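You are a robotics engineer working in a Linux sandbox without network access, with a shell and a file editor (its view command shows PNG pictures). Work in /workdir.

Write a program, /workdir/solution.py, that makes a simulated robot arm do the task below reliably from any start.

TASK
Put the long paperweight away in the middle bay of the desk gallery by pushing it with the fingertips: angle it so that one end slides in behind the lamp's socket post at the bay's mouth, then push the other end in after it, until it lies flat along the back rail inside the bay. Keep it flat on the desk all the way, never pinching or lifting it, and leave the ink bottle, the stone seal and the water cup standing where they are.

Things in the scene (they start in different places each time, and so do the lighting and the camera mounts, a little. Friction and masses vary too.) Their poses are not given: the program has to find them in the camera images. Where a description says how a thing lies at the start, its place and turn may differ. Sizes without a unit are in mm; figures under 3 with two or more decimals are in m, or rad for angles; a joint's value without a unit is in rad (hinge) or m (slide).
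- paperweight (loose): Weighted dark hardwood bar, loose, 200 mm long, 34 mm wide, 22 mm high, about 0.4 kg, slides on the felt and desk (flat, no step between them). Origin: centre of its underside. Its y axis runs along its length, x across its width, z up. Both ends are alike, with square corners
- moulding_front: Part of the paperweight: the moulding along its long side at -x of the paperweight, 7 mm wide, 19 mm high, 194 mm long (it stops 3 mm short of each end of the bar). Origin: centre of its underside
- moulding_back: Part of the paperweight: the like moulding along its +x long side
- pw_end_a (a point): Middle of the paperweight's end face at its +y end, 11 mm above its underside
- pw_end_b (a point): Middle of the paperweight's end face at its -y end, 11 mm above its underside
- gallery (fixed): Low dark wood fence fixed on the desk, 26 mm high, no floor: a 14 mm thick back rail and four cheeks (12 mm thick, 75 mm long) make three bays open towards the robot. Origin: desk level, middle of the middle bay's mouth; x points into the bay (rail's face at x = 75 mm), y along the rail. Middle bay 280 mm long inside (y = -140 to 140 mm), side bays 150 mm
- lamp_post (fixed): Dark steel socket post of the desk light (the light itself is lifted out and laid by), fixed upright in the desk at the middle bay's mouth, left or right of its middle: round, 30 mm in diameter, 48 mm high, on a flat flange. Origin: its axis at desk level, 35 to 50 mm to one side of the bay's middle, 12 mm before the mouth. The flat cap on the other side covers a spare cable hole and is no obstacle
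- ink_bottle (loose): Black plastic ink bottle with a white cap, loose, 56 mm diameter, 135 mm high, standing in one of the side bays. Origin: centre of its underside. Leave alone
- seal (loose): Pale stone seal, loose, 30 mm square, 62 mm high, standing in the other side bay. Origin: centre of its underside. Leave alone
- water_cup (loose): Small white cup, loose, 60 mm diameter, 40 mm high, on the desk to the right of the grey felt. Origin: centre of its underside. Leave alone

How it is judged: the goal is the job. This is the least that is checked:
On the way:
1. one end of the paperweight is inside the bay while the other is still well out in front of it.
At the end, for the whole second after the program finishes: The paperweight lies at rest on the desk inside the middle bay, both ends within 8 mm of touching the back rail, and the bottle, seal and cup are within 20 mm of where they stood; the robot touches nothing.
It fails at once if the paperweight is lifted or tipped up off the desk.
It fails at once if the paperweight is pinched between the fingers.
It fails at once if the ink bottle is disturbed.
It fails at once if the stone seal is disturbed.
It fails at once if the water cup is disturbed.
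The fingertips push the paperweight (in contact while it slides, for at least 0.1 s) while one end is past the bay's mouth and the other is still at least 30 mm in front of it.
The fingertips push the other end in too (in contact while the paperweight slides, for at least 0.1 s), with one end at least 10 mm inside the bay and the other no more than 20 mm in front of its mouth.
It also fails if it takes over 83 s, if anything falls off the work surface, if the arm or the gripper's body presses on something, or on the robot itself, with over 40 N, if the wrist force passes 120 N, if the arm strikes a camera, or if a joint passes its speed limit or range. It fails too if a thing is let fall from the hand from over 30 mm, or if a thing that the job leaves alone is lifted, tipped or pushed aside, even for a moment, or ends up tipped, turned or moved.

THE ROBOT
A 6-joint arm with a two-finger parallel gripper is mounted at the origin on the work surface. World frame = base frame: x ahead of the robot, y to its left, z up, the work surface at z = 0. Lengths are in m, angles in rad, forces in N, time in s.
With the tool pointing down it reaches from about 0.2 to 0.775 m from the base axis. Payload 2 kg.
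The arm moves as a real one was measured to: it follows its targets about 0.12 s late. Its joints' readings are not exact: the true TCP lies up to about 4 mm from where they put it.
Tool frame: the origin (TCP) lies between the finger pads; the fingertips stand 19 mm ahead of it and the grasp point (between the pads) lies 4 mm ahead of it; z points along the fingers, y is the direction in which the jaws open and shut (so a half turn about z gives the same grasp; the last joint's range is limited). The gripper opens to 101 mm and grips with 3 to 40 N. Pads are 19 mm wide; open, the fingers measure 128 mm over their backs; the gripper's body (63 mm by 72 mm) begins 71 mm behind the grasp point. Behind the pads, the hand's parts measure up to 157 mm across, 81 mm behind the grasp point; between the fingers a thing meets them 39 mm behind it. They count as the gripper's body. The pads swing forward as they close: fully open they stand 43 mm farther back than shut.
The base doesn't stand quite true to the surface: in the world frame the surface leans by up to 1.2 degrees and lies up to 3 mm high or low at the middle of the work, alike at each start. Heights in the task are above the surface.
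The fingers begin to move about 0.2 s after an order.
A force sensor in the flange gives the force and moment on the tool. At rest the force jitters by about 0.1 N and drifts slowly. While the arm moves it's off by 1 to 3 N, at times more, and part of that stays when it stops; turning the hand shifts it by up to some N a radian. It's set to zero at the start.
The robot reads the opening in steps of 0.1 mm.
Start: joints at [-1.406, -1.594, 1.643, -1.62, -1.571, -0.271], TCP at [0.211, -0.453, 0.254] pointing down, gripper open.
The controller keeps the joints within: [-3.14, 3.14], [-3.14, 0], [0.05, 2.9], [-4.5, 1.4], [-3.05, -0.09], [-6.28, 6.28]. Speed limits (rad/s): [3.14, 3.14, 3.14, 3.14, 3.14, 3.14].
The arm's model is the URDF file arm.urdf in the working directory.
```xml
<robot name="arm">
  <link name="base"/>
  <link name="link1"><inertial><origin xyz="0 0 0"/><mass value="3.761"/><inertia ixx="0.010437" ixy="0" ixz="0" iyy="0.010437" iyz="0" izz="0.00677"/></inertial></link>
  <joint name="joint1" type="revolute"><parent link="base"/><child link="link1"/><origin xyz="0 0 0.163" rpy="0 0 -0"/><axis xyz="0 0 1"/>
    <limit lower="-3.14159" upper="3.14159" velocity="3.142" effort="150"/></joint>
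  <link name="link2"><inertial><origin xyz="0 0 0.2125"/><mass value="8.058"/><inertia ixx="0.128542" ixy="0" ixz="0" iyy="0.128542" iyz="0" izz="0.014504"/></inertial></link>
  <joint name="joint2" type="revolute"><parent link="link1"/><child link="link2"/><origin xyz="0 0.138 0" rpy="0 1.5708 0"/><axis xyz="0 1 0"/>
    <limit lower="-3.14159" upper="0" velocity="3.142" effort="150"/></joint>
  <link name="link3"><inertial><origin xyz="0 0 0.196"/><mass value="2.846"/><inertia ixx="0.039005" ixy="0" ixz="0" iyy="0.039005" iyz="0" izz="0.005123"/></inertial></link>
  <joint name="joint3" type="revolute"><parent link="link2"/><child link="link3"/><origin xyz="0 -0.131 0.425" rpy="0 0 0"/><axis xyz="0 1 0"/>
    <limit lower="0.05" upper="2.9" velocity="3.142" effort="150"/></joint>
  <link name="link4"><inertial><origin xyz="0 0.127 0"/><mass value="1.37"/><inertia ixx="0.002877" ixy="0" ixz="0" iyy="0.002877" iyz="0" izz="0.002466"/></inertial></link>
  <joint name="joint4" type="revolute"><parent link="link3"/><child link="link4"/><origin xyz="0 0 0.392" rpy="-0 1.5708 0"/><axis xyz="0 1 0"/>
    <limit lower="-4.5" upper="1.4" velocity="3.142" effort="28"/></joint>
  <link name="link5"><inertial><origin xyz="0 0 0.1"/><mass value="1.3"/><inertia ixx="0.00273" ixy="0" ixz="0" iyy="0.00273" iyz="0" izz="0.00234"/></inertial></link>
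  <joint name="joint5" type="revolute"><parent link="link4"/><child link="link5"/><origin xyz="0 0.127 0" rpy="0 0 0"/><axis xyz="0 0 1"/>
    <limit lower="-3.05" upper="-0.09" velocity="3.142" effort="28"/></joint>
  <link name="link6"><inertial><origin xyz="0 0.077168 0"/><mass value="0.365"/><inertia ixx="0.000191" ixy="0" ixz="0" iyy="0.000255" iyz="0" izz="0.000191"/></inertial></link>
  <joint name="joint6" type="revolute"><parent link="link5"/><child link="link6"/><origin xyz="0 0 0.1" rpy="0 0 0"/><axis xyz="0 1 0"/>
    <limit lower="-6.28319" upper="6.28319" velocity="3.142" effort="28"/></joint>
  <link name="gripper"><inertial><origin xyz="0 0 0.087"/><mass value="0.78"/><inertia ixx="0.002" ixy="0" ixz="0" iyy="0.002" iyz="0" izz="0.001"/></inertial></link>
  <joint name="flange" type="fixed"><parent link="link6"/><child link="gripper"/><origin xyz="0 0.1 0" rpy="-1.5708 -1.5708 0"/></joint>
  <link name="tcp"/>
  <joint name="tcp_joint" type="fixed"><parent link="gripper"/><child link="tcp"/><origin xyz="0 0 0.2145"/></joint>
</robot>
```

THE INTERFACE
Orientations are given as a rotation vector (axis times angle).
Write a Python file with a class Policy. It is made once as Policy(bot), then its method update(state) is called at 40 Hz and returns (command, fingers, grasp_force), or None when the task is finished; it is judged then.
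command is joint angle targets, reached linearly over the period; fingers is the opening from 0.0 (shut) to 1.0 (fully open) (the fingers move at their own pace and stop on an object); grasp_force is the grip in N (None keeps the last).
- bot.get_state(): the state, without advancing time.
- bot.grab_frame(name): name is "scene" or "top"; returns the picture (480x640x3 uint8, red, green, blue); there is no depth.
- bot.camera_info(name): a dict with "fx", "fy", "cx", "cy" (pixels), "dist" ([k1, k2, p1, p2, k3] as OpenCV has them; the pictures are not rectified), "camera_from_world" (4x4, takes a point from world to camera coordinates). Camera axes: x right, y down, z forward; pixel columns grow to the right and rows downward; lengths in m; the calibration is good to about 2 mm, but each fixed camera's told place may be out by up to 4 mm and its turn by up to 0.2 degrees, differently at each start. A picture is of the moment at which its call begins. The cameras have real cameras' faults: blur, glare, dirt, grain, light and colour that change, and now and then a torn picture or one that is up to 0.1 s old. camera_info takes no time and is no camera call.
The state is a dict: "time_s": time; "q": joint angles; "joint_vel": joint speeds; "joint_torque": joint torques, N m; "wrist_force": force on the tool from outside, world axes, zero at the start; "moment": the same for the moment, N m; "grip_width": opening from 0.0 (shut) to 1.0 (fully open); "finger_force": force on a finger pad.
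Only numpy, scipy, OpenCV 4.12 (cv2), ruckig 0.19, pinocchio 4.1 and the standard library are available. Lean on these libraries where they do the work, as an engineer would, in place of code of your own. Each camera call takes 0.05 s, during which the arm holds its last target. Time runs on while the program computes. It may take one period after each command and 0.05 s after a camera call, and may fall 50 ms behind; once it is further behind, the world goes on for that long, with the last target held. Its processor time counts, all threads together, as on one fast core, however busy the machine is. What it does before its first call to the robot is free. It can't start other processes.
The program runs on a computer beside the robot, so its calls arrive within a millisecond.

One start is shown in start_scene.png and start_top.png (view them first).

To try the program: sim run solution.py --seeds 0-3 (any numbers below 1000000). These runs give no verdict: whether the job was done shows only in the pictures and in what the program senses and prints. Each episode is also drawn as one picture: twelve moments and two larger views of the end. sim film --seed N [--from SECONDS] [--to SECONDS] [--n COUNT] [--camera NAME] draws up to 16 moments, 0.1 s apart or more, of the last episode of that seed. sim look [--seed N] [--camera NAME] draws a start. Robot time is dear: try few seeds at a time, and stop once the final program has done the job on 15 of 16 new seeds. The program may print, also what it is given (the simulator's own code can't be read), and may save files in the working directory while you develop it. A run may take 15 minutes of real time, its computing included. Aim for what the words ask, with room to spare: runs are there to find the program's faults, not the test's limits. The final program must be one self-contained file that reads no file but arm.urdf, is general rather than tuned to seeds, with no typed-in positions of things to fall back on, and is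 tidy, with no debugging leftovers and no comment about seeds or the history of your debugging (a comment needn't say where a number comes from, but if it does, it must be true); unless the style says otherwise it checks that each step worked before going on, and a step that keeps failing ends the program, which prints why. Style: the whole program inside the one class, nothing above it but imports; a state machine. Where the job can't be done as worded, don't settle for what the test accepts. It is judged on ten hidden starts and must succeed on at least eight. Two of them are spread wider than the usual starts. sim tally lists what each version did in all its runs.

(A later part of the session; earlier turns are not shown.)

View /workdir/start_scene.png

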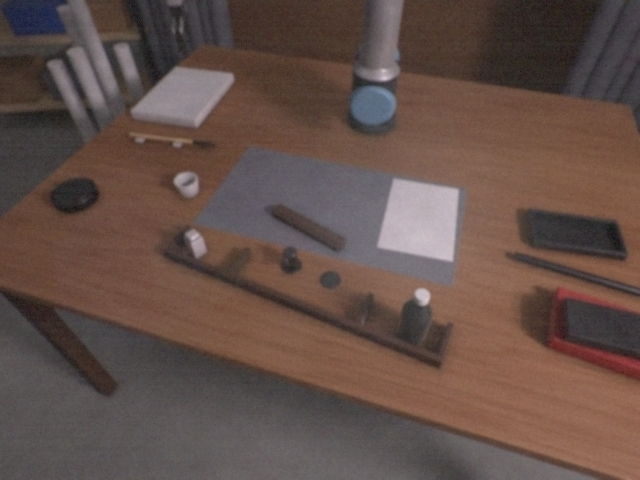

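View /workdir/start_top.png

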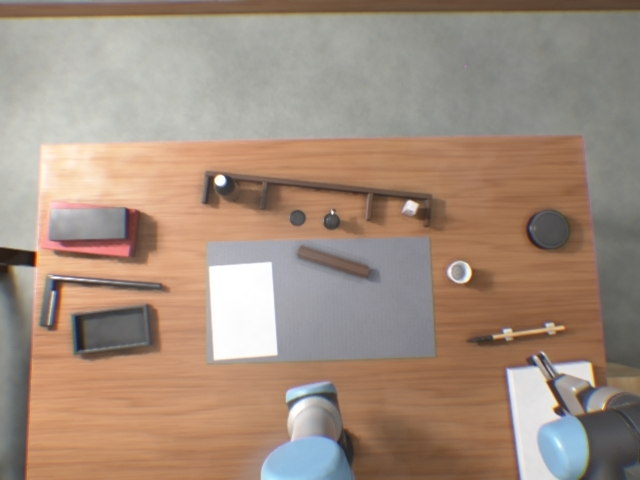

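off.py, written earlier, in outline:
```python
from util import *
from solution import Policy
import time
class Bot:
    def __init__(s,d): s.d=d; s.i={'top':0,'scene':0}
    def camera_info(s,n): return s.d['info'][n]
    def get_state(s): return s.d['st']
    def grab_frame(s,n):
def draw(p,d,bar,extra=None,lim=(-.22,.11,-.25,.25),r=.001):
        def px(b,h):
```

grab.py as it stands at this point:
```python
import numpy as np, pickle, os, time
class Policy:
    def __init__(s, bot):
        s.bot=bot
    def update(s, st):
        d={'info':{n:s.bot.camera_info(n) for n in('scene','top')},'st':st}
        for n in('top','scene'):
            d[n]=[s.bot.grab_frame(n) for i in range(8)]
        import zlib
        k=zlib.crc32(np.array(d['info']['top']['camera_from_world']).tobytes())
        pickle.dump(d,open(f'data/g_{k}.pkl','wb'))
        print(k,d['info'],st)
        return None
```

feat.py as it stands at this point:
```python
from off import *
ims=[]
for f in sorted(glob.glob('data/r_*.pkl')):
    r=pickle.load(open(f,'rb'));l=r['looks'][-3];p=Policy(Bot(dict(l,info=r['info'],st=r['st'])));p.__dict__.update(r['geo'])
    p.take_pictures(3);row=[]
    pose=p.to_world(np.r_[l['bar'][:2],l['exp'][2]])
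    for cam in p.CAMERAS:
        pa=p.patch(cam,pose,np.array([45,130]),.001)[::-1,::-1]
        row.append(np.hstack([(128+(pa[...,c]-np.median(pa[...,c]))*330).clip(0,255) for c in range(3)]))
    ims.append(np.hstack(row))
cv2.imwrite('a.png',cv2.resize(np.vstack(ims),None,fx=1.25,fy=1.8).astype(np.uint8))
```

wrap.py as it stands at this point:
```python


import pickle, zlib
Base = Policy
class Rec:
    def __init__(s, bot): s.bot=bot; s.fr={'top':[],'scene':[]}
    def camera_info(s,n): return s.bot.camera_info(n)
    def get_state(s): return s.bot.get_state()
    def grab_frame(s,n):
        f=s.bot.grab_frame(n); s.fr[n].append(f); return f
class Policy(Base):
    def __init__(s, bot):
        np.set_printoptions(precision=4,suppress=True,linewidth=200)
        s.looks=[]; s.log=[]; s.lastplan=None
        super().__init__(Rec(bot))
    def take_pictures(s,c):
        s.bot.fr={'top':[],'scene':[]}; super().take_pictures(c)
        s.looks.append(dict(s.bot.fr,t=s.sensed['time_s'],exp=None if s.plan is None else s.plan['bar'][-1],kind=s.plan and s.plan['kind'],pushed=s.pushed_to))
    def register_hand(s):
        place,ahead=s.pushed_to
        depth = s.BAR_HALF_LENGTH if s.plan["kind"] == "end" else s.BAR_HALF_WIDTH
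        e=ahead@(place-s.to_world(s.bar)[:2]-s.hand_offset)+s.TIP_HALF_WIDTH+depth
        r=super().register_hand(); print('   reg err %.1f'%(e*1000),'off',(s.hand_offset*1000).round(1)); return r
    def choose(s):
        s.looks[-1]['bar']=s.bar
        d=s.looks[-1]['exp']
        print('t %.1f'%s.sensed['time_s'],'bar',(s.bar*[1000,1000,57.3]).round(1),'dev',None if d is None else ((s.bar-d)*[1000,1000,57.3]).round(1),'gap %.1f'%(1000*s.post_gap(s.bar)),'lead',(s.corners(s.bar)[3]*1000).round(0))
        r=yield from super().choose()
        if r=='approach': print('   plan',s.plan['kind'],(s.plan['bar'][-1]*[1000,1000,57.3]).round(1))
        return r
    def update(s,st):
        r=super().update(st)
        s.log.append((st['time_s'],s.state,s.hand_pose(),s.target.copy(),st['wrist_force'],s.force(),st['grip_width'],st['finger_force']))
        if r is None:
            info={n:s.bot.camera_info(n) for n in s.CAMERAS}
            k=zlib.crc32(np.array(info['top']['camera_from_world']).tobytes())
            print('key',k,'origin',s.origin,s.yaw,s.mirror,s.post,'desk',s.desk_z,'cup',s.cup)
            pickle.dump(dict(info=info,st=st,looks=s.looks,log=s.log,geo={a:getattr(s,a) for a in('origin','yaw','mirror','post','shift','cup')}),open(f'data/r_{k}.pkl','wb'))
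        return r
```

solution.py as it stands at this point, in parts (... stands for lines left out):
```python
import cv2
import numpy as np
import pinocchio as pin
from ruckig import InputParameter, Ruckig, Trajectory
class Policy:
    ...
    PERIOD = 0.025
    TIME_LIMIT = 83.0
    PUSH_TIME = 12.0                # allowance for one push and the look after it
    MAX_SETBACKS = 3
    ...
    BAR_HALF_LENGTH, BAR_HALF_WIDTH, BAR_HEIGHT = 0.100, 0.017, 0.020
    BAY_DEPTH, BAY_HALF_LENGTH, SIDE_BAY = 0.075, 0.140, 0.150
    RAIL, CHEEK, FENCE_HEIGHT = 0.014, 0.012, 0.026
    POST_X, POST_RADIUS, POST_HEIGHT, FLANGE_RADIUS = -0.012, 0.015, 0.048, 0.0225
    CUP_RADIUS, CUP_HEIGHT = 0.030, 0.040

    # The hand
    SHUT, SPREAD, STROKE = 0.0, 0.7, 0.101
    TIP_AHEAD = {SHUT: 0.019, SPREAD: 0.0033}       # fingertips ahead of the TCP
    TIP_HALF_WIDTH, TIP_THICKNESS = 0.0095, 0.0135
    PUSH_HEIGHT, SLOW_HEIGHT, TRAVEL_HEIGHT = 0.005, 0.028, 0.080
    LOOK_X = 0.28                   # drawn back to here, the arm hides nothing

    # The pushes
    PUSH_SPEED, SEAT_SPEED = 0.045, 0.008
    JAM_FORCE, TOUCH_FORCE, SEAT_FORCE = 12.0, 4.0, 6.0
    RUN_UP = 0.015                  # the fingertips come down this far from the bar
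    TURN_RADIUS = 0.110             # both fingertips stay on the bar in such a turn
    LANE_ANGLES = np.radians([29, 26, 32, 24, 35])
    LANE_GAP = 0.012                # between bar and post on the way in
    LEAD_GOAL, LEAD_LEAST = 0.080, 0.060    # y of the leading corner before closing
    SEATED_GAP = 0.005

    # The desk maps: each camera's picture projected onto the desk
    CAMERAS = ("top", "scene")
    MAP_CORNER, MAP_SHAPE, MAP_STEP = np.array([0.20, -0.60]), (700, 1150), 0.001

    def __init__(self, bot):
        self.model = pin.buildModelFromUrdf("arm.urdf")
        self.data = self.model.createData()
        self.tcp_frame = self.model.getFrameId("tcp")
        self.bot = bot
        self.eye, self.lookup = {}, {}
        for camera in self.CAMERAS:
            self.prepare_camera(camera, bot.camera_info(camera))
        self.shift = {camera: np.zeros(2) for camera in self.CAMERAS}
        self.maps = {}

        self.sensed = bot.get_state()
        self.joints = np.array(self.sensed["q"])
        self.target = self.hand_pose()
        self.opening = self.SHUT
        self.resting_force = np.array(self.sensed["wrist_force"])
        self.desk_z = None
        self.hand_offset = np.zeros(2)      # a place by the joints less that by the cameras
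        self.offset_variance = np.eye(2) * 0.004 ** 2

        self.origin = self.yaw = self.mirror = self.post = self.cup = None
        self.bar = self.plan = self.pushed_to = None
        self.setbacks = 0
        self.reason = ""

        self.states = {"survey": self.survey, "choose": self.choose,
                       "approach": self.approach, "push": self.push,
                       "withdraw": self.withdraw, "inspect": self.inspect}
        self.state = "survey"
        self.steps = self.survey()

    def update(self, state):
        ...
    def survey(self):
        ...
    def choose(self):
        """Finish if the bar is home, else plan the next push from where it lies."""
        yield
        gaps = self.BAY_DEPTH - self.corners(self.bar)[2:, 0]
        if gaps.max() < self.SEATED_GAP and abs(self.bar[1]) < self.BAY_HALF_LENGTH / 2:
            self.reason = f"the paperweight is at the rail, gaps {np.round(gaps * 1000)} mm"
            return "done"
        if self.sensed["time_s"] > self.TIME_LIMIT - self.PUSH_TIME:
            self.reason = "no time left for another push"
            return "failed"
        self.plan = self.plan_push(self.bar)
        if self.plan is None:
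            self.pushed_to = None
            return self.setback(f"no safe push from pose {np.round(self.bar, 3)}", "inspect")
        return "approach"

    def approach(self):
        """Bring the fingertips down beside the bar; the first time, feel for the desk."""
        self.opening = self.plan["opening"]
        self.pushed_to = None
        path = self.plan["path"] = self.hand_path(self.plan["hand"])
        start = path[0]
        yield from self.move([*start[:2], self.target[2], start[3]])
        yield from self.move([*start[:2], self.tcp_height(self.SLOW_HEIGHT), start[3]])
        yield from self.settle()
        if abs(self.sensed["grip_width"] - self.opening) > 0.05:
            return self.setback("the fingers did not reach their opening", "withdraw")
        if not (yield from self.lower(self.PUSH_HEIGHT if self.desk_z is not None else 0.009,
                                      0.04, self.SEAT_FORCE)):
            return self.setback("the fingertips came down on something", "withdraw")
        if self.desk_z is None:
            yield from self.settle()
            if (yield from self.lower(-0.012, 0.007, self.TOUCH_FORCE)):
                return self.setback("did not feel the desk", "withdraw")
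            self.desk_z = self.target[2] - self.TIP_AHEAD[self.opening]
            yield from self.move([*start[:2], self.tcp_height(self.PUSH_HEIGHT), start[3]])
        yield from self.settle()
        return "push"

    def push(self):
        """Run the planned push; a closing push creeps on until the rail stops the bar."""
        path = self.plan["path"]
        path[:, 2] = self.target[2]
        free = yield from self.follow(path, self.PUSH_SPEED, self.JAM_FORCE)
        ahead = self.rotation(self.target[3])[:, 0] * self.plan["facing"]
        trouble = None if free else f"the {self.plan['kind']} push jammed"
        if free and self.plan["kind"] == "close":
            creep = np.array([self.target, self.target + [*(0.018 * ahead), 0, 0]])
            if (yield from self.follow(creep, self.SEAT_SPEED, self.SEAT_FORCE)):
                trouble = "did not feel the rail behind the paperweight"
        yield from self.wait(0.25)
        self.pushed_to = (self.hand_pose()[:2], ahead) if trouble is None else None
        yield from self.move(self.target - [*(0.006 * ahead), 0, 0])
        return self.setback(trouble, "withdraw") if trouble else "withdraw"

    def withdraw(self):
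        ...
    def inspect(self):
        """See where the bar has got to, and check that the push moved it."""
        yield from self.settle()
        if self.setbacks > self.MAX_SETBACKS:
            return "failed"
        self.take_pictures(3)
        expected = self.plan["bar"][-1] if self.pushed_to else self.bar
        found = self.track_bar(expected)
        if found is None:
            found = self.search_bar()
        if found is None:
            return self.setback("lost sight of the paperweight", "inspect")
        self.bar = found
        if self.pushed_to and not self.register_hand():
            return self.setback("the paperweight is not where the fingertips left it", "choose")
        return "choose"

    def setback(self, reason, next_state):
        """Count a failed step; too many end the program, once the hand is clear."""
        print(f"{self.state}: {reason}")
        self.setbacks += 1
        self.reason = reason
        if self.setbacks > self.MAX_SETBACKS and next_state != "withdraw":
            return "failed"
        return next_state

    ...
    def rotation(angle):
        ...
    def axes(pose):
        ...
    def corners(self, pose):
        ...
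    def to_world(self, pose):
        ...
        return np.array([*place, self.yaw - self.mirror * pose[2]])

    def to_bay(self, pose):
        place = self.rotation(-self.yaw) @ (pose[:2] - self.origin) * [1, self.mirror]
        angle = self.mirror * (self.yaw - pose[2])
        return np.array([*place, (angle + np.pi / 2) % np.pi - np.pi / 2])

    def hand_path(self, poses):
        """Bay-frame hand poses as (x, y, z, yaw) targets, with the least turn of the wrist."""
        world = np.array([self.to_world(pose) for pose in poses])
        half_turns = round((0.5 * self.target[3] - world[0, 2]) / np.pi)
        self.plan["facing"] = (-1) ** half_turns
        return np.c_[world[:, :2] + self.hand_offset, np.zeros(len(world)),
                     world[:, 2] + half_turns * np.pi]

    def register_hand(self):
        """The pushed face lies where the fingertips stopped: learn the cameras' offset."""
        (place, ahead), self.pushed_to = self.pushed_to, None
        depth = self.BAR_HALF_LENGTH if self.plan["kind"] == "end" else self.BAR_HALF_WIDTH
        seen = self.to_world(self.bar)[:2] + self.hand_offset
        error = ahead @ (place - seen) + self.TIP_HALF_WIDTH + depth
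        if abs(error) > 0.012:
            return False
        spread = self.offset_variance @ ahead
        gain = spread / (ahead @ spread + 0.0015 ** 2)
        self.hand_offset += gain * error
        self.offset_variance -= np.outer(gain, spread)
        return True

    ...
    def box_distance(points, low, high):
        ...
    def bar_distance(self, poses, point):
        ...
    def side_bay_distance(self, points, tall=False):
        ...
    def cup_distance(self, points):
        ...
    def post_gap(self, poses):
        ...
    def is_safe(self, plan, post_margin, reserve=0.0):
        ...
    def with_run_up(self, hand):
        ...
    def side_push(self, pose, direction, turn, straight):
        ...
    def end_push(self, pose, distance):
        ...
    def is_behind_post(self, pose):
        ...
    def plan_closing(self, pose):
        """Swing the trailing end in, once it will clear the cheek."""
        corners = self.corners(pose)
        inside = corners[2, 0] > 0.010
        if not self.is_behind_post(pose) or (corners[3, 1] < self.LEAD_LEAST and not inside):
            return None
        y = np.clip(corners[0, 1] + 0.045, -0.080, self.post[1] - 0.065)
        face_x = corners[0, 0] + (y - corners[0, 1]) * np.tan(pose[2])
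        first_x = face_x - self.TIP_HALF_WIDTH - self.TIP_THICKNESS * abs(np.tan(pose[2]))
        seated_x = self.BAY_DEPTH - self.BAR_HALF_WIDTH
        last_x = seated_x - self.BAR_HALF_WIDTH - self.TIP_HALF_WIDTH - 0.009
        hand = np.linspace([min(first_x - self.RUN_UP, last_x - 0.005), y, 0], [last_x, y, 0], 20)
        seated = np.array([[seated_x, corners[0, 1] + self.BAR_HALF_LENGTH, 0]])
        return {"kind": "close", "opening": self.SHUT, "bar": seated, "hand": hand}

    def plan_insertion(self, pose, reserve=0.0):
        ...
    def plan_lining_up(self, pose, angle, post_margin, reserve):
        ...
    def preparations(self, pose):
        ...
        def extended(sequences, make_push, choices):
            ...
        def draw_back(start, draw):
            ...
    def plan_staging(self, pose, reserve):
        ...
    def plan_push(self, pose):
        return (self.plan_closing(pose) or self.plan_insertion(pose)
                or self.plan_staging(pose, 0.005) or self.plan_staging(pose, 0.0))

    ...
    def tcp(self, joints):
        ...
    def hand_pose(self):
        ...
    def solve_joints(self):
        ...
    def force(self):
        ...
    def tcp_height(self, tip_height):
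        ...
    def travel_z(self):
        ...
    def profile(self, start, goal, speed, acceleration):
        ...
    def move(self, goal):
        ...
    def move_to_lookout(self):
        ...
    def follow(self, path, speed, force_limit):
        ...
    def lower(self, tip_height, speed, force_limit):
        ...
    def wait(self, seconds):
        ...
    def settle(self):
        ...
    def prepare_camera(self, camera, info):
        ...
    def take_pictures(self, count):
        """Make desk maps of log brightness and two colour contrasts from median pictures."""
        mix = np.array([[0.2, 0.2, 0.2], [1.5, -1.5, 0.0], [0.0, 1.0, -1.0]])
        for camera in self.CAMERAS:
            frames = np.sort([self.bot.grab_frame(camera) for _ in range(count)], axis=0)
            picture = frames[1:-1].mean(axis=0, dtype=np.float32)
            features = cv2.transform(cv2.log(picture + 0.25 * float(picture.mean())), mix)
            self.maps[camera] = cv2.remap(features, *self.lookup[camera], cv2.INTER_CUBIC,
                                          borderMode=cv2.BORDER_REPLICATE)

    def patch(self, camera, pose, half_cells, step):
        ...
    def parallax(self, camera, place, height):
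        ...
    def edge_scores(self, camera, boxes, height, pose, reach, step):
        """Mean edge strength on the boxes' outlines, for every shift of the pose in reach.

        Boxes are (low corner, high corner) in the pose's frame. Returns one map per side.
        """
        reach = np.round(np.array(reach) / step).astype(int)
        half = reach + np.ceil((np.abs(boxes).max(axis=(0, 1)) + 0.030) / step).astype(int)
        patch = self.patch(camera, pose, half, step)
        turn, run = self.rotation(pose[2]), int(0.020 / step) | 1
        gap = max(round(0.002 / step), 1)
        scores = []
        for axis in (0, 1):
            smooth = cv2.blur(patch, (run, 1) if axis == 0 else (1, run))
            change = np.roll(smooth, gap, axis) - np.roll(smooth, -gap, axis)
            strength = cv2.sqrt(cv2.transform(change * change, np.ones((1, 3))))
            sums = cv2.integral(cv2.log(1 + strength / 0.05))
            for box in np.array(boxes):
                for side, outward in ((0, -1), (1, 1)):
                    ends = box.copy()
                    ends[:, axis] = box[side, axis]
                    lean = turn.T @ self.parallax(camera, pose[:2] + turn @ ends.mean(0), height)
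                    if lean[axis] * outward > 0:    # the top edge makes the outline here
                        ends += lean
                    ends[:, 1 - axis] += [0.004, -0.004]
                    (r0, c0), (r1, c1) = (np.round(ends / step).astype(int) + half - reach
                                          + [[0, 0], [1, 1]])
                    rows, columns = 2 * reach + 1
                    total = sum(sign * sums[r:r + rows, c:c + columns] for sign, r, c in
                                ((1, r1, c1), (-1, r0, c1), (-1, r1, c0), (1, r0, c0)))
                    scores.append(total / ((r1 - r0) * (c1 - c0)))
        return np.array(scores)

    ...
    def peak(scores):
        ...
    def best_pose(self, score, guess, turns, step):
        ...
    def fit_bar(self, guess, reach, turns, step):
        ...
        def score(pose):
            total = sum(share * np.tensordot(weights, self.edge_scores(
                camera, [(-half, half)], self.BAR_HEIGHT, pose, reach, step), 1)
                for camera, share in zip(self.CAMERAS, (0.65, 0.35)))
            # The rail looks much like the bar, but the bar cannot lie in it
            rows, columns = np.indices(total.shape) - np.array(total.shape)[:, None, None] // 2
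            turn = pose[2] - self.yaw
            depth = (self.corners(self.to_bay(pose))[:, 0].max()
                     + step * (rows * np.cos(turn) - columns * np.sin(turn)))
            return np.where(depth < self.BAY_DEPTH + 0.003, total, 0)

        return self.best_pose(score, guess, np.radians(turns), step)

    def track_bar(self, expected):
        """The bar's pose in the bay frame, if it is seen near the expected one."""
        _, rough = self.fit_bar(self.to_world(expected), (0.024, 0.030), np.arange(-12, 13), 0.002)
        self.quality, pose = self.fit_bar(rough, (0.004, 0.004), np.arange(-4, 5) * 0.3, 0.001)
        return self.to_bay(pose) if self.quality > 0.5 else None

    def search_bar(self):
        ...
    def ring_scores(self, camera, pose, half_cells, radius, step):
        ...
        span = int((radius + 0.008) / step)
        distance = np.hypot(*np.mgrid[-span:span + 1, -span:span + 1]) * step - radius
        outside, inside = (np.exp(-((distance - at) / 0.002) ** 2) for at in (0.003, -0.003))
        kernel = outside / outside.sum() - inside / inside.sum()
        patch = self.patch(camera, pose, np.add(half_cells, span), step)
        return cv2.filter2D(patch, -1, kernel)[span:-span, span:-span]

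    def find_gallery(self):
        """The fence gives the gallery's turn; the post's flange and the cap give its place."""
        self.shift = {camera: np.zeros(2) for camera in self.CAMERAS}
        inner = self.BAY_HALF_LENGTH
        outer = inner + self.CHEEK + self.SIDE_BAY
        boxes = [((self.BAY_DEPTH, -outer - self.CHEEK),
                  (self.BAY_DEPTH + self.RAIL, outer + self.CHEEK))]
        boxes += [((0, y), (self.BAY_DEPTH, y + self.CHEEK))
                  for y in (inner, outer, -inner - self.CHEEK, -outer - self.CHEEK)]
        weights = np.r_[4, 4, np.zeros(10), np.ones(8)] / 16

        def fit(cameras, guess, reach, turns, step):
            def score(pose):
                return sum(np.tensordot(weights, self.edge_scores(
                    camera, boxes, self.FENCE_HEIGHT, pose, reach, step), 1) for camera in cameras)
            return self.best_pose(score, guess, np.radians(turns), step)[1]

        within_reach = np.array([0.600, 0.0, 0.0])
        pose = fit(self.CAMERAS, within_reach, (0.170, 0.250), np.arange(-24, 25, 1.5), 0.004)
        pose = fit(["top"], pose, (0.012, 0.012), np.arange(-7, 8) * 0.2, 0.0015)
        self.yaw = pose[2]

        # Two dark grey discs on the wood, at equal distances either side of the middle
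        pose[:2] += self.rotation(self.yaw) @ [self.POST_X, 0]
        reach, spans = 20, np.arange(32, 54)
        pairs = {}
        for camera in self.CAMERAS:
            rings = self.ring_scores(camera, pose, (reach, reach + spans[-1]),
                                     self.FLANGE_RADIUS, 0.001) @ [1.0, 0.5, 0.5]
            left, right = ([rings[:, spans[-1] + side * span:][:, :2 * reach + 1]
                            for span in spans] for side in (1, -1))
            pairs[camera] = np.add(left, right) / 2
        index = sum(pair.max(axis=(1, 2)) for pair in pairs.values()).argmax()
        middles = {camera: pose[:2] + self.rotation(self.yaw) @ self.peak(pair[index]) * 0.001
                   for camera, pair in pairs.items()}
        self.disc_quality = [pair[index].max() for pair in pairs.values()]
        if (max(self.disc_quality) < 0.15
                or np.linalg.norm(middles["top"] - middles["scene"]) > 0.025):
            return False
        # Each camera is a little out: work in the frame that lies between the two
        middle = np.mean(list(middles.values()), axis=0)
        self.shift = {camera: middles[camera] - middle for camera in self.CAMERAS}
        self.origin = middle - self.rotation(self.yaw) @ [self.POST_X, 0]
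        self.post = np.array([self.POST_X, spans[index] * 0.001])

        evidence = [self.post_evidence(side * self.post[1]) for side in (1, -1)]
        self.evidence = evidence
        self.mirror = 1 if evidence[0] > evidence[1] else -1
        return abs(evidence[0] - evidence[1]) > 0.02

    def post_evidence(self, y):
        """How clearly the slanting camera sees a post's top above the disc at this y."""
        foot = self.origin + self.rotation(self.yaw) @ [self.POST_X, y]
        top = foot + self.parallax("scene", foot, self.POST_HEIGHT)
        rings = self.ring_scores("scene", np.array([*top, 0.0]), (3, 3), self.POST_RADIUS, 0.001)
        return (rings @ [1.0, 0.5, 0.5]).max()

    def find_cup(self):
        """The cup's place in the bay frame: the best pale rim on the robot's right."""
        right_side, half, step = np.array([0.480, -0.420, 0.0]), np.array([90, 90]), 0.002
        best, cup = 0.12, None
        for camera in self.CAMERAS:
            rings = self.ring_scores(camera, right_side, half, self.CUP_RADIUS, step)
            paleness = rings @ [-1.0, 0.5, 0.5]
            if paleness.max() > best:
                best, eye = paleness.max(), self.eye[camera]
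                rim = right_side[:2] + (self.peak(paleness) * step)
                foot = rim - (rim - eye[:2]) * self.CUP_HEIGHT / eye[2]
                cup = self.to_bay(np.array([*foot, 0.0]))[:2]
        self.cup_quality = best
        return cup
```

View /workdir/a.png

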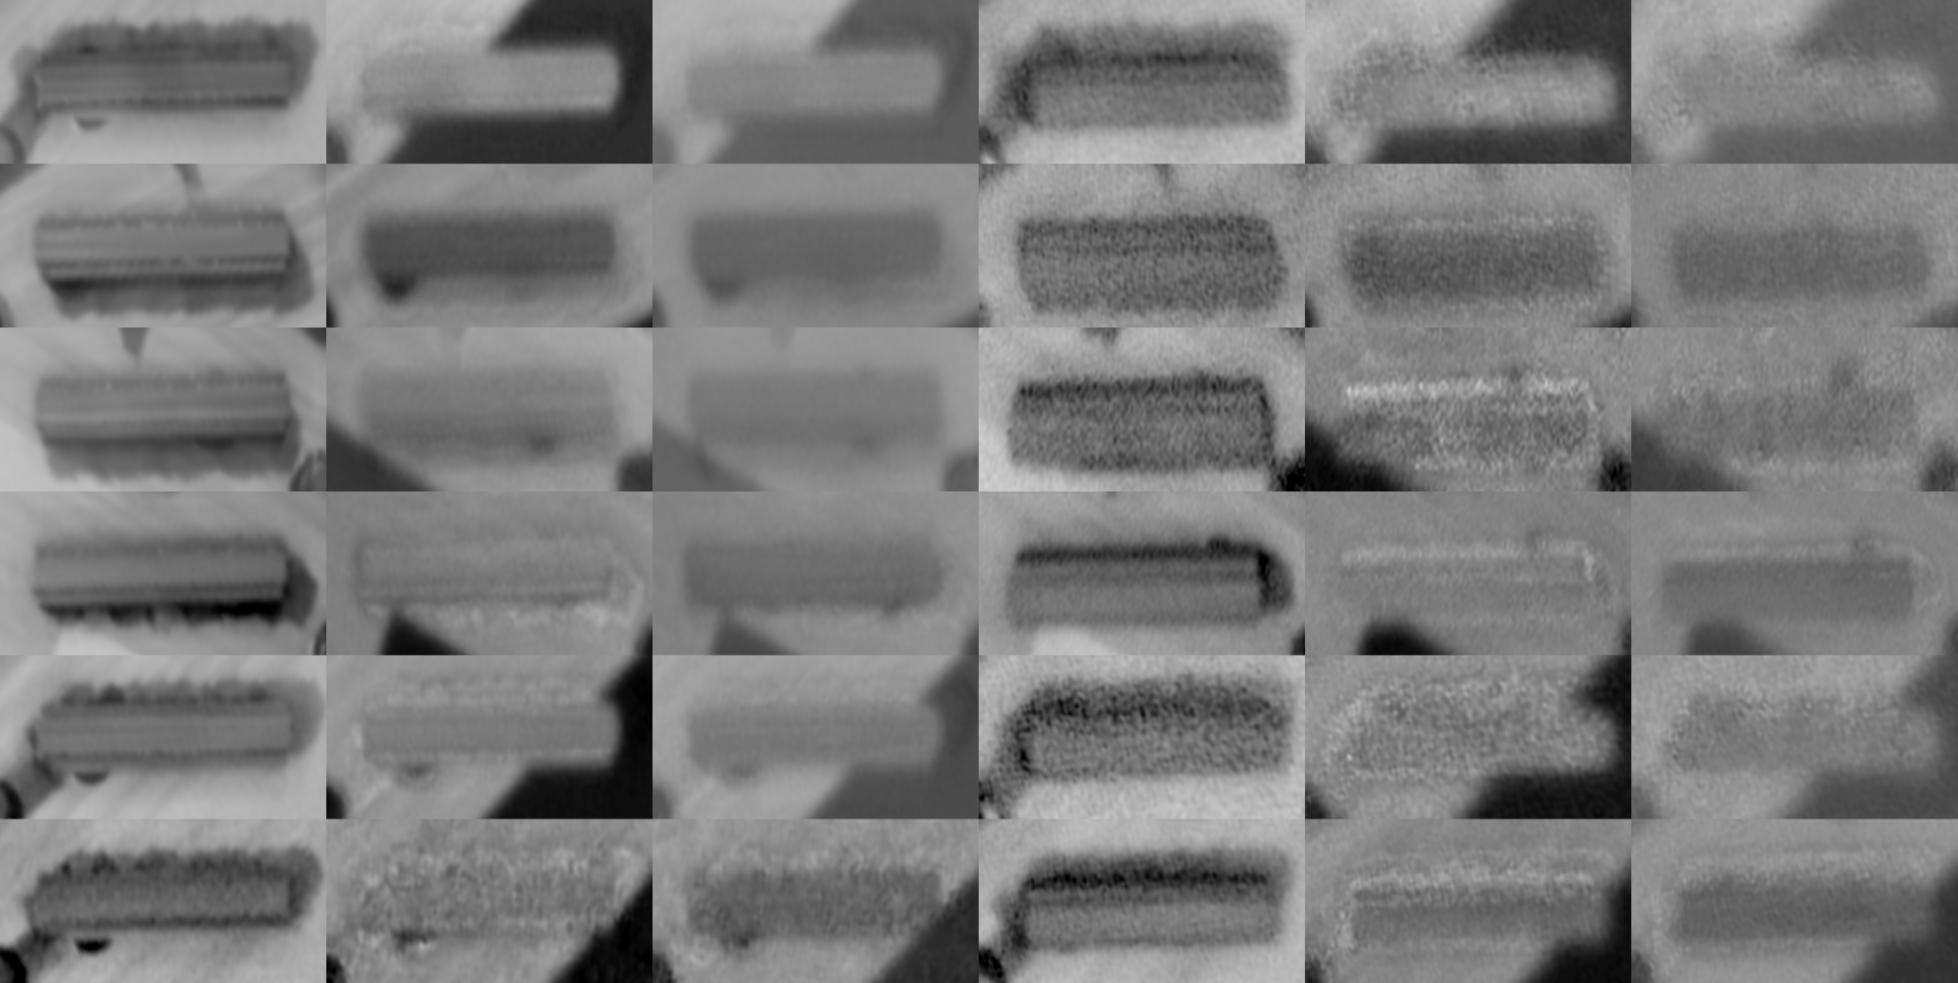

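```bash
cd /workdir; python - <<'E'
s=open('solution.py').read()
def rep(a,b):
    global s
    assert s.count(a)==1,a
    s=s.replace(a,b)
rep('''        self.quality, pose = self.fit_bar(rough, (0.004, 0.004), np.arange(-4, 5) * 0.3, 0.001)
''','''        turned = max((rough + [0, 0, turn] for turn in np.radians(np.arange(-16, 17) / 4)),
                     key=self.straightness)
        self.quality, pose = self.fit_bar(turned, (0.008, 0.008), [0], 0.001)
''')
rep('''    def track_bar(''','''    def straightness(self, pose):
        """How well the bar's edges, mouldings and shadow all run along the pose's y axis."""
        total = 0.0
        for camera in self.CAMERAS:
            middle = pose + [*self.parallax(camera, pose[:2], self.BAR_HEIGHT / 2), 0]
            patch = self.patch(camera, middle, np.array([26, 88]), 0.001)
            total += np.sum(np.tanh((patch[3:] - patch[:-3]) / self.SAT).mean(axis=1) ** 2)
        return total

    def track_bar(''')
rep("mix = np.array([[0.2, 0.2, 0.2], [1.5, -1.5, 0.0], [0.0, 1.0, -1.0]])","mix = np.array([[self.L]*3, [self.A, -self.A, 0.0], [0.0, self.B, -self.B]])")
rep("int(0.020 / step) | 1","int(self.RUN / step) | 1")
rep("(0.65, 0.35)","(self.SH, 1-self.SH)")
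rep("    CAMERAS = ","    L,A,B,RUN,SAT,SH=.2,1.5,1.,.02,.15,.65\n    CAMERAS = ")
open('solution.py','w').write(s)
E
cat > tune.py <<'E'
from off import *
import sys
from multiprocessing import Pool
cv2.setNumThreads(1)
R=[pickle.load(open(f,'rb')) for f in sorted(glob.glob('data/r_*.pkl'))]
def ev(kw):
    ang=[];rows=[];b=[];fin=[];Q=[];allp=[]
    for i,r in enumerate(R):
        bot=Bot(dict(info=r['info'],st=r['st']));p=Policy(bot);p.__dict__.update(r['geo']);p.__dict__.update(kw)
        for l in r['looks'][1:]:
            if not l['pushed']:continue
            bot.d.update(l);p.take_pictures(3);f=p.track_bar(l['exp']);Q.append(p.quality)
            if f is None: continue
            if l['kind']!='end':ang.append((f[2]-l['exp'][2])*57.3)
            if l['kind']=='close':fin.append(f[0]*1e3-58)
            pl,ah=l['pushed'];e=ah@(pl-p.to_world(f)[:2])+.0095+(.1 if l['kind']=='end' else .017)
            a=np.zeros(2*len(R)+2);a[2*i:2*i+2]=ah;a[-1-(l['kind']=='end')]=1;rows.append(a);b.append(e*1e3)
    A=np.array(rows);x=np.linalg.lstsq(A,b,rcond=None)[0];res=A@x-b
    return f"{kw} ang {np.std(ang):.2f} max {np.abs(ang).max():.1f} res {np.sqrt((res**2).sum()/(len(b)-len(x))):.2f} max {abs(res).max():.1f} bias(end,side) {x[-2:].round(1)} fin {np.round(fin)} Qmin {min(Q):.2f}"
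if __name__=='__main__':
    for s in Pool(4).map(ev,eval(sys.argv[1])):print(s)
E
OMP_NUM_THREADS=1 python tune.py "[{},dict(B=2),dict(B=3),dict(B=2,L=.12),dict(B=3,L=.12),dict(RUN=.04),dict(RUN=.04,B=2.5),dict(RUN=.04,B=2.5,L=.12),dict(RUN=.06,B=2.5),dict(RUN=.04,B=2.5,SH=.8),dict(RUN=.04,B=2.5,SH=.5),dict(RUN=.04,B=2.5,SAT=.3),dict(RUN=.04,B=2.5,SAT=.07)]"
```

```text
{} ang 0.73 max 1.3 res 0.95 max 1.6 bias(end,side) [-1.4 -2.1] fin [ 1.  2.  2.  1. -0.  1.] Qmin 0.70
{'B': 2} ang 0.76 max 1.3 res 0.70 max 1.0 bias(end,side) [-1.4 -1.2] fin [ 1.  2.  2.  1. -0.  1.] Qmin 0.76
{'B': 3} ang 0.73 max 1.3 res 0.82 max 1.4 bias(end,side) [-1.2 -1.3] fin [ 2.  2. -2.  2.  1.  1.] Qmin 0.83
{'B': 2, 'L': 0.12} ang 0.70 max 1.3 res 0.93 max 1.5 bias(end,side) [-1.4 -1.2] fin [ 2.  2. -2.  2. -0.  1.] Qmin 0.65
{'B': 3, 'L': 0.12} ang 0.73 max 1.3 res 1.27 max 1.8 bias(end,side) [-1.4 -1.4] fin [-3.  3. -2.  2.  2.  1.] Qmin 0.74
{'RUN': 0.04} ang 0.71 max 1.3 res 1.20 max 2.0 bias(end,side) [-1. -2.] fin [ 2.  2.  2.  1. -0.  1.] Qmin 0.62
{'RUN': 0.04, 'B': 2.5} ang 0.76 max 1.3 res 0.80 max 1.2 bias(end,side) [-1.1 -1.2] fin [ 2.  2.  2.  2. -0.  1.] Qmin 0.71
{'RUN': 0.04, 'B': 2.5, 'L': 0.12} ang 0.71 max 1.3 res 1.40 max 2.3 bias(end,side) [-1.4 -1.2] fin [-3.  2. -2.  2.  1.  1.] Qmin 0.64
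{'RUN': 0.06, 'B': 2.5} ang 0.76 max 1.3 res 0.81 max 1.3 bias(end,side) [-1.1 -1.2] fin [ 2.  2.  2.  2. -0.  1.] Qmin 0.65
{'RUN': 0.04, 'B': 2.5, 'SH': 0.8} ang 0.76 max 1.3 res 1.47 max 2.7 bias(end,side) [-0.9 -1.2] fin [ 2.  2. -3.  2. -0.  1.] Qmin 0.70
{'RUN': 0.04, 'B': 2.5, 'SH': 0.5} ang 0.76 max 1.3 res 1.29 max 1.9 bias(end,side) [-1.2 -2.2] fin [2. 2. 2. 2. 1. 2.] Qmin 0.73
{'RUN': 0.04, 'B': 2.5, 'SAT': 0.3} ang 0.76 max 1.3 res 0.80 max 1.2 bias(end,side) [-1.1 -1.2] fin [ 2.  2.  2.  2. -0.  1.] Qmin 0.71
{'RUN': 0.04, 'B': 2.5, 'SAT': 0.07} ang 0.71 max 1.3 res 1.19 max 2.1 bias(end,side) [-1.  -1.3] fin [ 2.  2.  2.  2. -0.  1.] Qmin 0.71
```

```bash
cd /workdir; python - <<'E'
s=open('solution.py').read()
def rep(a,b,n=1):
    global s
    assert s.count(a)==n,a
    s=s.replace(a,b)
def between(a,b,new):
    global s
    i=s.index(a);j=s.index(b,i);s=s[:i]+new+s[j:]
rep("    L,A,B,RUN,SAT,SH=.2,1.5,1.,.02,.15,.65\n","")
rep("        mix = np.array([[self.L]*3, [self.A, -self.A, 0.0], [0.0, self.B, -self.B]])\n","")
rep("float(picture.mean())), mix)","float(picture.mean())),\n                                     self.FEATURES)")
rep("self.RUN /","0.030 /");rep("self.SAT","0.2");rep("(self.SH, 1-self.SH)","(0.65, 0.35)")
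rep("np.array([0.20, -0.60]), (700, 1150), 0.001\n","""np.array([0.20, -0.60]), (700, 1150), 0.001
    # From log (red, green, blue) to brightness and two colour contrasts that shadows keep
    FEATURES = np.array([[0.2, 0.2, 0.2], [1.5, -1.5, 0.0], [0.0, 2.0, -2.0]])
    DARK_GREY, PALE_GREY = np.array([1.0, 0.5, 0.25]), np.array([-1.0, 0.5, 0.25])  # on wood
""")
rep('"""Make desk maps of log brightness and two colour contrasts from median pictures."""','"""Renew the desk maps; leaving out each pixel\'s extremes rejects a torn picture."""')
rep("TIP_HALF_WIDTH, TIP_THICKNESS = 0.0095, 0.0135","TIP_HALF_WIDTH, TIP_THICKNESS = 0.0107, 0.0135")
rep("rings @ [-1.0, 0.5, 0.5]","rings @ self.PALE_GREY")
rep("(rings @ [1.0, 0.5, 0.5])","(rings @ self.DARK_GREY)")
rep("        self.cup_quality = best\n","")
rep("right_side[:2] + (self.peak(paleness) * step)","right_side[:2] + self.peak(paleness) * step")
rep("self.quality, pose = self.fit_bar","quality, pose = self.fit_bar")
rep("if self.quality > 0.5 else","if quality > 0.5 else")
between("    def find_gallery","    def post_evidence",'''    def find_fence(self):
        """The gallery's world pose from its rail and cheeks: a good turn, a rough place."""
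        inner = self.BAY_HALF_LENGTH
        outer = inner + self.CHEEK + self.SIDE_BAY
        boxes = [((self.BAY_DEPTH, -outer - self.CHEEK),
                  (self.BAY_DEPTH + self.RAIL, outer + self.CHEEK))]
        boxes += [((0, y), (self.BAY_DEPTH, y + self.CHEEK))
                  for y in (inner, outer, -inner - self.CHEEK, -outer - self.CHEEK)]
        long_sides = np.r_[4, 4, np.zeros(10), np.ones(8)]

        def scores(pose, reach, step):
            return [np.tensordot(long_sides, self.edge_scores(
                camera, boxes, self.FENCE_HEIGHT, pose, reach, step), 1) for camera in self.CAMERAS]

        ahead_of_robot = np.array([0.600, 0.0, 0.0])
        _, rough = self.best_pose(lambda pose: sum(scores(pose, (0.170, 0.250), 0.004)),
                                  ahead_of_robot, np.radians(np.arange(-24, 25, 1.5)), 0.004)
        return max((rough + [0, 0, turn] for turn in np.radians(np.arange(-7, 8) * 0.2)),
                   key=lambda pose: sum(s.max() for s in scores(pose, (0.015, 0.015), 0.0015)))

    def find_gallery(self):
        """Set up the bay frame; the post's flange and the cap lie either side of its middle."""
        self.shift = {camera: np.zeros(2) for camera in self.CAMERAS}
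        pose = self.find_fence()
        self.yaw = pose[2]
        turn = self.rotation(self.yaw)
        pose[:2] += turn @ [self.POST_X, 0]
        step, reach, spans = 0.001, 24, np.arange(32, 54)
        pairs = {}
        for camera in self.CAMERAS:
            discs = self.ring_scores(camera, pose, (reach, reach + spans[-1]),
                                     self.FLANGE_RADIUS, step) @ self.DARK_GREY
            left, right = ([discs[:, spans[-1] + side * span:][:, :2 * reach + 1]
                            for span in spans] for side in (1, -1))
            pairs[camera] = np.add(left, right) / 2
        index = sum(pair.max(axis=(1, 2)) for pair in pairs.values()).argmax()
        if max(pair[index].max() for pair in pairs.values()) < 0.12:
            return False

        # Each camera is a little out: work in the frame between those that see the discs
        middles = {camera: pose[:2] + turn @ self.peak(pair[index]) * step
                   for camera, pair in pairs.items() if pair[index].max() > 0.04}
        middle = np.mean(list(middles.values()), axis=0)
        self.shift.update({camera: seen - middle for camera, seen in middles.items()})
        self.origin = middle - turn @ [self.POST_X, 0]
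        self.post = np.array([self.POST_X, spans[index] * step])
        leftness = self.post_evidence(self.post[1]) - self.post_evidence(-self.post[1])
        self.mirror = 1 if leftness > 0 else -1
        return abs(leftness) > 0.015 and np.abs(list(self.shift.values())).max() < 0.012

''')
between("    def hand_path","    def register_hand",'''    def hand_path(self, poses):
        """Bay-frame hand poses as (x, y, z, yaw) targets at the present height.

        A half turn of the hand makes no difference, so the wrist takes the shorter way,
        leaning towards the middle of its range.
        """
        world = np.array([self.to_world(pose) for pose in poses])
        half_turns = round((0.5 * self.target[3] - world[0, 2]) / np.pi)
        return np.c_[world[:, :2] + self.hand_offset, np.full(len(world), self.target[2]),
                     world[:, 2] + half_turns * np.pi]

''')
rep('''        path = self.plan["path"] = self.hand_path(self.plan["hand"])
        start = path[0]
        yield from self.move([*start[:2], self.target[2], start[3]])
''','''        start = self.hand_path(self.plan["hand"])[0]
        yield from self.move(start)
''')
rep('''        path = self.plan["path"]
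        path[:, 2] = self.target[2]
''','''        path = self.hand_path(self.plan["hand"])
        path[:, 3] += self.target[3] - path[0, 3]
''')
rep('''self.rotation(self.target[3])[:, 0] * self.plan["facing"]''','''self.rotation(self.to_world(self.plan["hand"][-1])[2])[:, 0]''')
rep('''        if not (yield from self.lower(self.PUSH_HEIGHT if self.desk_z is not None else 0.009,
                                      0.04, self.SEAT_FORCE)):
''','''        height = self.FEEL_HEIGHT if self.desk_z is None else self.PUSH_HEIGHT
        if not (yield from self.lower(height, 0.04, self.SEAT_FORCE)):
''')
rep("PUSH_HEIGHT, SLOW_HEIGHT, TRAVEL_HEIGHT = 0.005, 0.028, 0.080","PUSH_HEIGHT, FEEL_HEIGHT, SLOW_HEIGHT, TRAVEL_HEIGHT = 0.005, 0.009, 0.028, 0.080")
between('''        expected = self.plan["bar"][-1] if''',"    def setback",'''        found = self.track_bar(self.plan["bar"][-1]) if self.pushed_to else None
        as_pushed = found is not None and self.register_hand(found)
        if not as_pushed:
            found = self.search_bar()
        if found is None:
            return self.setback("lost sight of the paperweight", "inspect")
        self.bar = found
        self.felt_rail = as_pushed and self.plan["kind"] == "close"
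        if self.pushed_to and not as_pushed:
            return self.setback("the paperweight is not where the fingertips left it", "choose")
        return "choose"

''')
between("    def register_hand","        error = ahead",'''    def register_hand(self, bar):
        """Check that the pushed face lies where the fingertips stopped.

        What is left over refines the offset between hand and cameras (a Kalman update).
        """
        place, ahead = self.pushed_to
        depth = self.BAR_HALF_LENGTH if self.plan["kind"] == "end" else self.BAR_HALF_WIDTH
        seen = self.to_world(bar)[:2] + self.hand_offset
''')
rep("if abs(error) > 0.012:","if abs(error) > 0.013:")
rep("        self.setbacks = 0\n","        self.felt_rail = False\n        self.setbacks = 0\n")
rep('''        gaps = self.BAY_DEPTH - self.corners(self.bar)[2:, 0]
        if gaps.max() < self.SEATED_GAP and abs(self.bar[1]) < self.BAY_HALF_LENGTH / 2:
            self.reason = f"the paperweight is at the rail, gaps {np.round(gaps * 1000)} mm"
''','''        gap = self.BAY_DEPTH - self.corners(self.bar)[2:, 0].min()
        if self.felt_rail and gap < self.SEATED_GAP:
            self.reason = "the paperweight lies along the rail, felt and seen"
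''')
rep('''"""Finish if the bar is home, else''','''"""Finish if touch and sight agree that the bar is home, else''')
rep("else plan the next push from where it lies.","else plan the next push.")
rep('''        return (self.plan_closing(pose) or''','''        """The push to make now: its kind, the opening, and the bar's and hand's paths."""
        return (self.plan_closing(pose) or''')
rep("""-0.080, self.post[1] - 0.065)""","""-0.080, self.post[1] - 0.065)  # clear of the post""")
rep("""            if not pushes:""","",0)
open('solution.py','w').write(s)

w=open('wrap.py').read()
w=w.replace("def register_hand(s):","def register_hand(s,bar):").replace("s.to_world(s.bar)","s.to_world(bar)").replace("super().register_hand()","super().register_hand(bar)")
open('wrap.py','w').write(w)
o=open('off.py').read()
o=o[:o.index("if __name__")]+'''class P(Policy):
    def fit_bar(s,*a):
        r=super().fit_bar(*a); s.quality=r[0]; return r
if __name__=='__main__':
  import sys
  ims=[];np.set_printoptions(precision=3,suppress=True,linewidth=200)
  for f in files():
    d=pickle.load(open(f,'rb'));p=P(Bot(d))
    p.take_pictures(5);ok=p.find_gallery()
    if not ok: print(f,'FAIL');continue
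    p.cup=p.find_cup();p.bar=p.search_bar()
    pl=p.plan_push(p.bar) if p.bar is not None else None
    print(len(ims),p.origin,round(p.yaw,3),p.mirror,p.post[1].round(3),'sh',(p.shift['top']*2000).round(),'ev',np.array([p.post_evidence(s*p.post[1]) for s in(1,-1)]),'cup',p.to_world(np.r_[p.cup,0])[:2] if p.cup is not None else None,'bar',p.bar,round(p.quality,2),pl and pl['kind'])
    ims.append(draw(p,d,p.bar))
  for k in range(0,len(ims),12): tile(ims[k:k+12],f'a{k}.png')
'''
open('off.py','w').write(o)
E
sed -i 's/p=Policy(bot)/p=P(bot)/' tune.py
sim run grab.py --seeds 100-123 | tail -1; python off.py
cat > gs.py <<'E'
from off import *
np.set_printoptions(precision=1,suppress=True)
for f in sorted(glob.glob('data/r_*.pkl')):
    r=pickle.load(open(f,'rb'));bot=Bot(dict(info=r['info'],st=r['st']));p=P(bot);p.__dict__.update(r['geo'])
    for l in r['looks'][1:]:
        bot.d.update(l);p.take_pictures(3);a=p.track_bar(l['exp']);q=p.quality;g=p.search_bar()
        p.track_bar(l['exp']+[-.06,0,0]);
        print(l['kind'],'q %.2f wrongq %.2f'%(q,p.quality),'global-track',None if g is None else (g-a)*[1e3,1e3,57.3])
E
python gs.py
```

```text
24 run
0 [0.639 0.143] -0.094 -1 0.047 sh [ 2. -1.] ev [-0.033  0.173] cup [ 0.503 -0.429] bar [-0.13  -0.033 -0.192] 1.25 end
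1 [0.665 0.15 ] 0.147 1 0.04 sh [-4.  7.] ev [ 0.102 -0.025] cup [ 0.52  -0.425] bar [-0.124 -0.024  0.183] 0.91 end
2 [0.674 0.08 ] -0.131 1 0.042 sh [ 8. -1.] ev [ 0.205 -0.03 ] cup [ 0.497 -0.395] bar [-0.128 -0.014 -0.236] 1.21 side
3 [ 0.592 -0.01 ] -0.157 1 0.042 sh [13.  3.] ev [ 0.119 -0.003] cup [ 0.491 -0.38 ] bar [-0.139  0.026 -0.183] 1.24 end
4 [0.616 0.089] -0.04 -1 0.039 sh [-1.  0.] ev [-0.041  0.144] cup [ 0.476 -0.379] bar [-0.121 -0.046 -0.223] 1.18 side
5 [0.564 0.046] -0.086 1 0.039 sh [ 3. -2.] ev [ 0.093 -0.006] cup [ 0.496 -0.425] bar [-0.131 -0.002 -0.244] 1.42 side
6 [ 0.638 -0.049] -0.134 1 0.043 sh [3. 1.] ev [ 0.153 -0.014] cup [ 0.485 -0.419] bar [-0.125  0.067 -0.227] 1.24 side
7 [0.645 0.05 ] -0.068 -1 0.048 sh [1. 2.] ev [-0.017  0.115] cup [ 0.483 -0.384] bar [-0.122 -0.052 -0.052] 1.13 end
8 [0.6   0.076] 0.089 -1 0.044 sh [-1. -0.] ev [-0.     0.147] cup [ 0.474 -0.438] bar [-0.137 -0.044 -0.127] 1.52 end
9 [0.642 0.065] 0.086 -1 0.039 sh [ 9. -0.] ev [-0.038  0.105] cup [ 0.468 -0.413] bar [-0.124 -0.063 -0.1  ] 1.24 end
10 [ 0.565 -0.107] -0.115 1 0.049 sh [-0. -3.] ev [0.078 0.003] cup [ 0.403 -0.365] bar [-0.122  0.044  0.179] 1.26 end
11 [0.611 0.068] -0.15 -1 0.041 sh [0. 2.] ev [-0.055  0.121] cup [ 0.435 -0.383] bar [-0.133  0.057  0.087] 0.68 end
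12 [0.642 0.006] 0.033 1 0.037 sh [2. 0.] ev [ 0.159 -0.017] cup [ 0.512 -0.394] bar [-0.14   0.054  0.061] 1.16 end
13 [ 0.57  -0.031] 0.112 -1 0.045 sh [ 3. 11.] ev [-0.007  0.098] cup [ 0.441 -0.438] bar [-0.12   0.025 -0.127] 1.2 end
14 [ 0.572 -0.04 ] -0.157 1 0.049 sh [ 3. -5.] ev [0.098 0.002] cup [ 0.507 -0.431] bar [-0.124 -0.017 -0.227] 1.28 side
15 [0.574 0.106] -0.065 1 0.041 sh [7. 6.] ev [ 0.111 -0.   ] cup [ 0.448 -0.404] bar [-0.129  0.06  -0.205] 1.32 side
16 [ 0.574 -0.096] -0.014 -1 0.042 sh [ 4. -0.] ev [-0.004  0.127] cup [ 0.4   -0.375] bar [-0.136  0.023  0.109] 1.42 end
17 [0.666 0.088] 0.0 1 0.043 sh [14. 10.] ev [ 0.18  -0.029] cup [ 0.456 -0.393] bar [-0.137 -0.023  0.017] 1.06 end
18 [0.665 0.133] 0.075 1 0.048 sh [-1. -3.] ev [ 0.2   -0.024] cup [ 0.477 -0.408] bar [-0.136  0.029  0.105] 1.36 end
19 [0.615 0.003] -0.117 -1 0.043 sh [-4.  0.] ev [-0.03   0.178] cup [ 0.465 -0.405] bar [-0.122  0.044 -0.07 ] 1.37 end
20 [ 0.687 -0.107] 0.049 -1 0.044 sh [ 5. -6.] ev [-0.023  0.196] cup [ 0.473 -0.44 ] bar [-0.131  0.01  -0.096] 1.19 end
21 [0.635 0.043] -0.052 -1 0.049 sh [ 2. -9.] ev [-0.033  0.144] cup [ 0.433 -0.441] bar [-0.136 -0.035  0.223] 1.19 side
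22 [ 0.609 -0.051] -0.052 1 0.047 sh [ 8. -1.] ev [0.117 0.002] cup [ 0.474 -0.355] bar [-0.138  0.072  0.079] 1.17 end
23 [ 0.625 -0.013] 0.0 -1 0.04 sh [-8. -2.] ev [-0.038  0.126] cup [ 0.507 -0.407] bar [-0.127  0.005 -0.031] 1.15 end
24 [ 0.597 -0.046] -0.157 -1 0.045 sh [2. 7.] ev [0.014 0.132] cup [ 0.414 -0.427] bar [-0.123 -0.066 -0.153] 1.04 side
25 [0.697 0.009] 0.035 1 0.04 sh [9. 1.] ev [ 0.13  -0.028] cup [ 0.476 -0.369] bar [-0.138 -0.036 -0.157] 1.11 end
26 [ 0.693 -0.071] 0.068 -1 0.039 sh [ 3. -7.] ev [-0.023  0.143] cup [ 0.447 -0.434] bar [-0.137  0.023  0.161] 1.05 end
27 [0.618 0.074] 0.101 1 0.045 sh [0. 7.] ev [ 0.133 -0.034] cup [ 0.435 -0.452] bar [-0.138 -0.007 -0.061] 0.9 end
28 [ 0.703 -0.141] -0.045 1 0.044 sh [4. 4.] ev [ 0.175 -0.011] cup [ 0.497 -0.389] bar [-0.124  0.059 -0.083] 1.09 end
29 [0.688 0.077] 0.141 1 0.042 sh [-0.  1.] ev [ 0.13  -0.033] cup [ 0.446 -0.383] bar [-0.12  -0.068 -0.218] 0.79 end
30 [ 0.614 -0.038] -0.093 1 0.049 sh [2. 4.] ev [0.132 0.   ] cup [ 0.42  -0.428] bar [-0.132 -0.003 -0.004] 1.04 end
31 [0.676 0.08 ] -0.115 -1 0.05 sh [5. 9.] ev [-0.012  0.126] cup [ 0.517 -0.35 ] bar [-0.125 -0.015 -0.179] 1.0 end
32 [ 0.686 -0.093] 0.049 -1 0.044 sh [ 5. -2.] ev [-0.019  0.158] cup [ 0.447 -0.401] bar [-0.137 -0.005  0.009] 1.18 end
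33 [ 0.635 -0.124] 0.023 1 0.037 sh [ 0. -7.] ev [ 0.155 -0.006] cup [ 0.452 -0.353] bar [-0.131  0.045 -0.109] 1.23 end
34 [ 0.608 -0.056] -0.094 -1 0.046 sh [-3. -3.] ev [-0.018  0.081] cup [ 0.479 -0.419] bar [-0.136 -0.045 -0.127] 1.0 end
35 [0.572 0.052] -0.101 1 0.043 sh [5. 3.] ev [0.023 0.001] cup [ 0.404 -0.409] bar [-0.136  0.028 -0.218] 1.11 side
end q 1.24 wrongq 0.49 global-track [0.4 0.6 0. ]
side q 1.04 wrongq 0.55 global-track [ 0.9 -0.2  0. ]
end q 0.72 wrongq 0.45 global-track [  -4.5 -178.9  -37.1]
close q 0.77 wrongq 0.80 global-track [ -55.  -147.4   -9. ]
end q 0.93 wrongq 0.51 global-track [ 0.4 -0.1 -0.2]
side q 0.99 wrongq 0.60 global-track [-0.7  0.4  0. ]
end q 0.98 wrongq 0.55 global-track [-0.3  1.1  0.1]
close q 1.15 wrongq 0.73 global-track [-0.  -0.9  0. ]
side q 0.92 wrongq 0.67 global-track [ 0.6 -0.3 -0. ]
end q 0.89 wrongq 0.72 global-track [ 2.7 -2.1 -0. ]
close q 0.89 wrongq 0.74 global-track [  -0.9 -206.6   -0.3]
end q 1.12 wrongq 0.58 global-track [0.6 0.1 0.1]
side q 0.99 wrongq 0.70 global-track [-31.   39.3  -0.8]
end q 1.00 wrongq 0.81 global-track [-0.   0.8  0. ]
close q 1.11 wrongq 0.76 global-track [0. 0. 0.]
side q 1.27 wrongq 0.63 global-track [-0.6 -0.1 -0.1]
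end q 1.29 wrongq 0.52 global-track [-0.2 -0.1  0. ]
side q 0.98 wrongq 0.61 global-track [ 4.6 -1.9  0. ]
end q 0.91 wrongq 0.77 global-track [ 0.9 -0.   0.1]
close q 1.12 wrongq 0.80 global-track [-0.  -0.1  0. ]
side q 1.36 wrongq 0.60 global-track [-0.4  0.3 -0.1]
end q 1.35 wrongq 0.70 global-track [ 0.5 -0.7 -0.1]
side q 1.08 wrongq 0.85 global-track [-0.2 -0.3  0. ]
end q 1.07 wrongq 0.89 global-track [ 30.3 194.6 -28.6]
close q 1.30 wrongq 1.02 global-track [ 0. -0.  0.]
```

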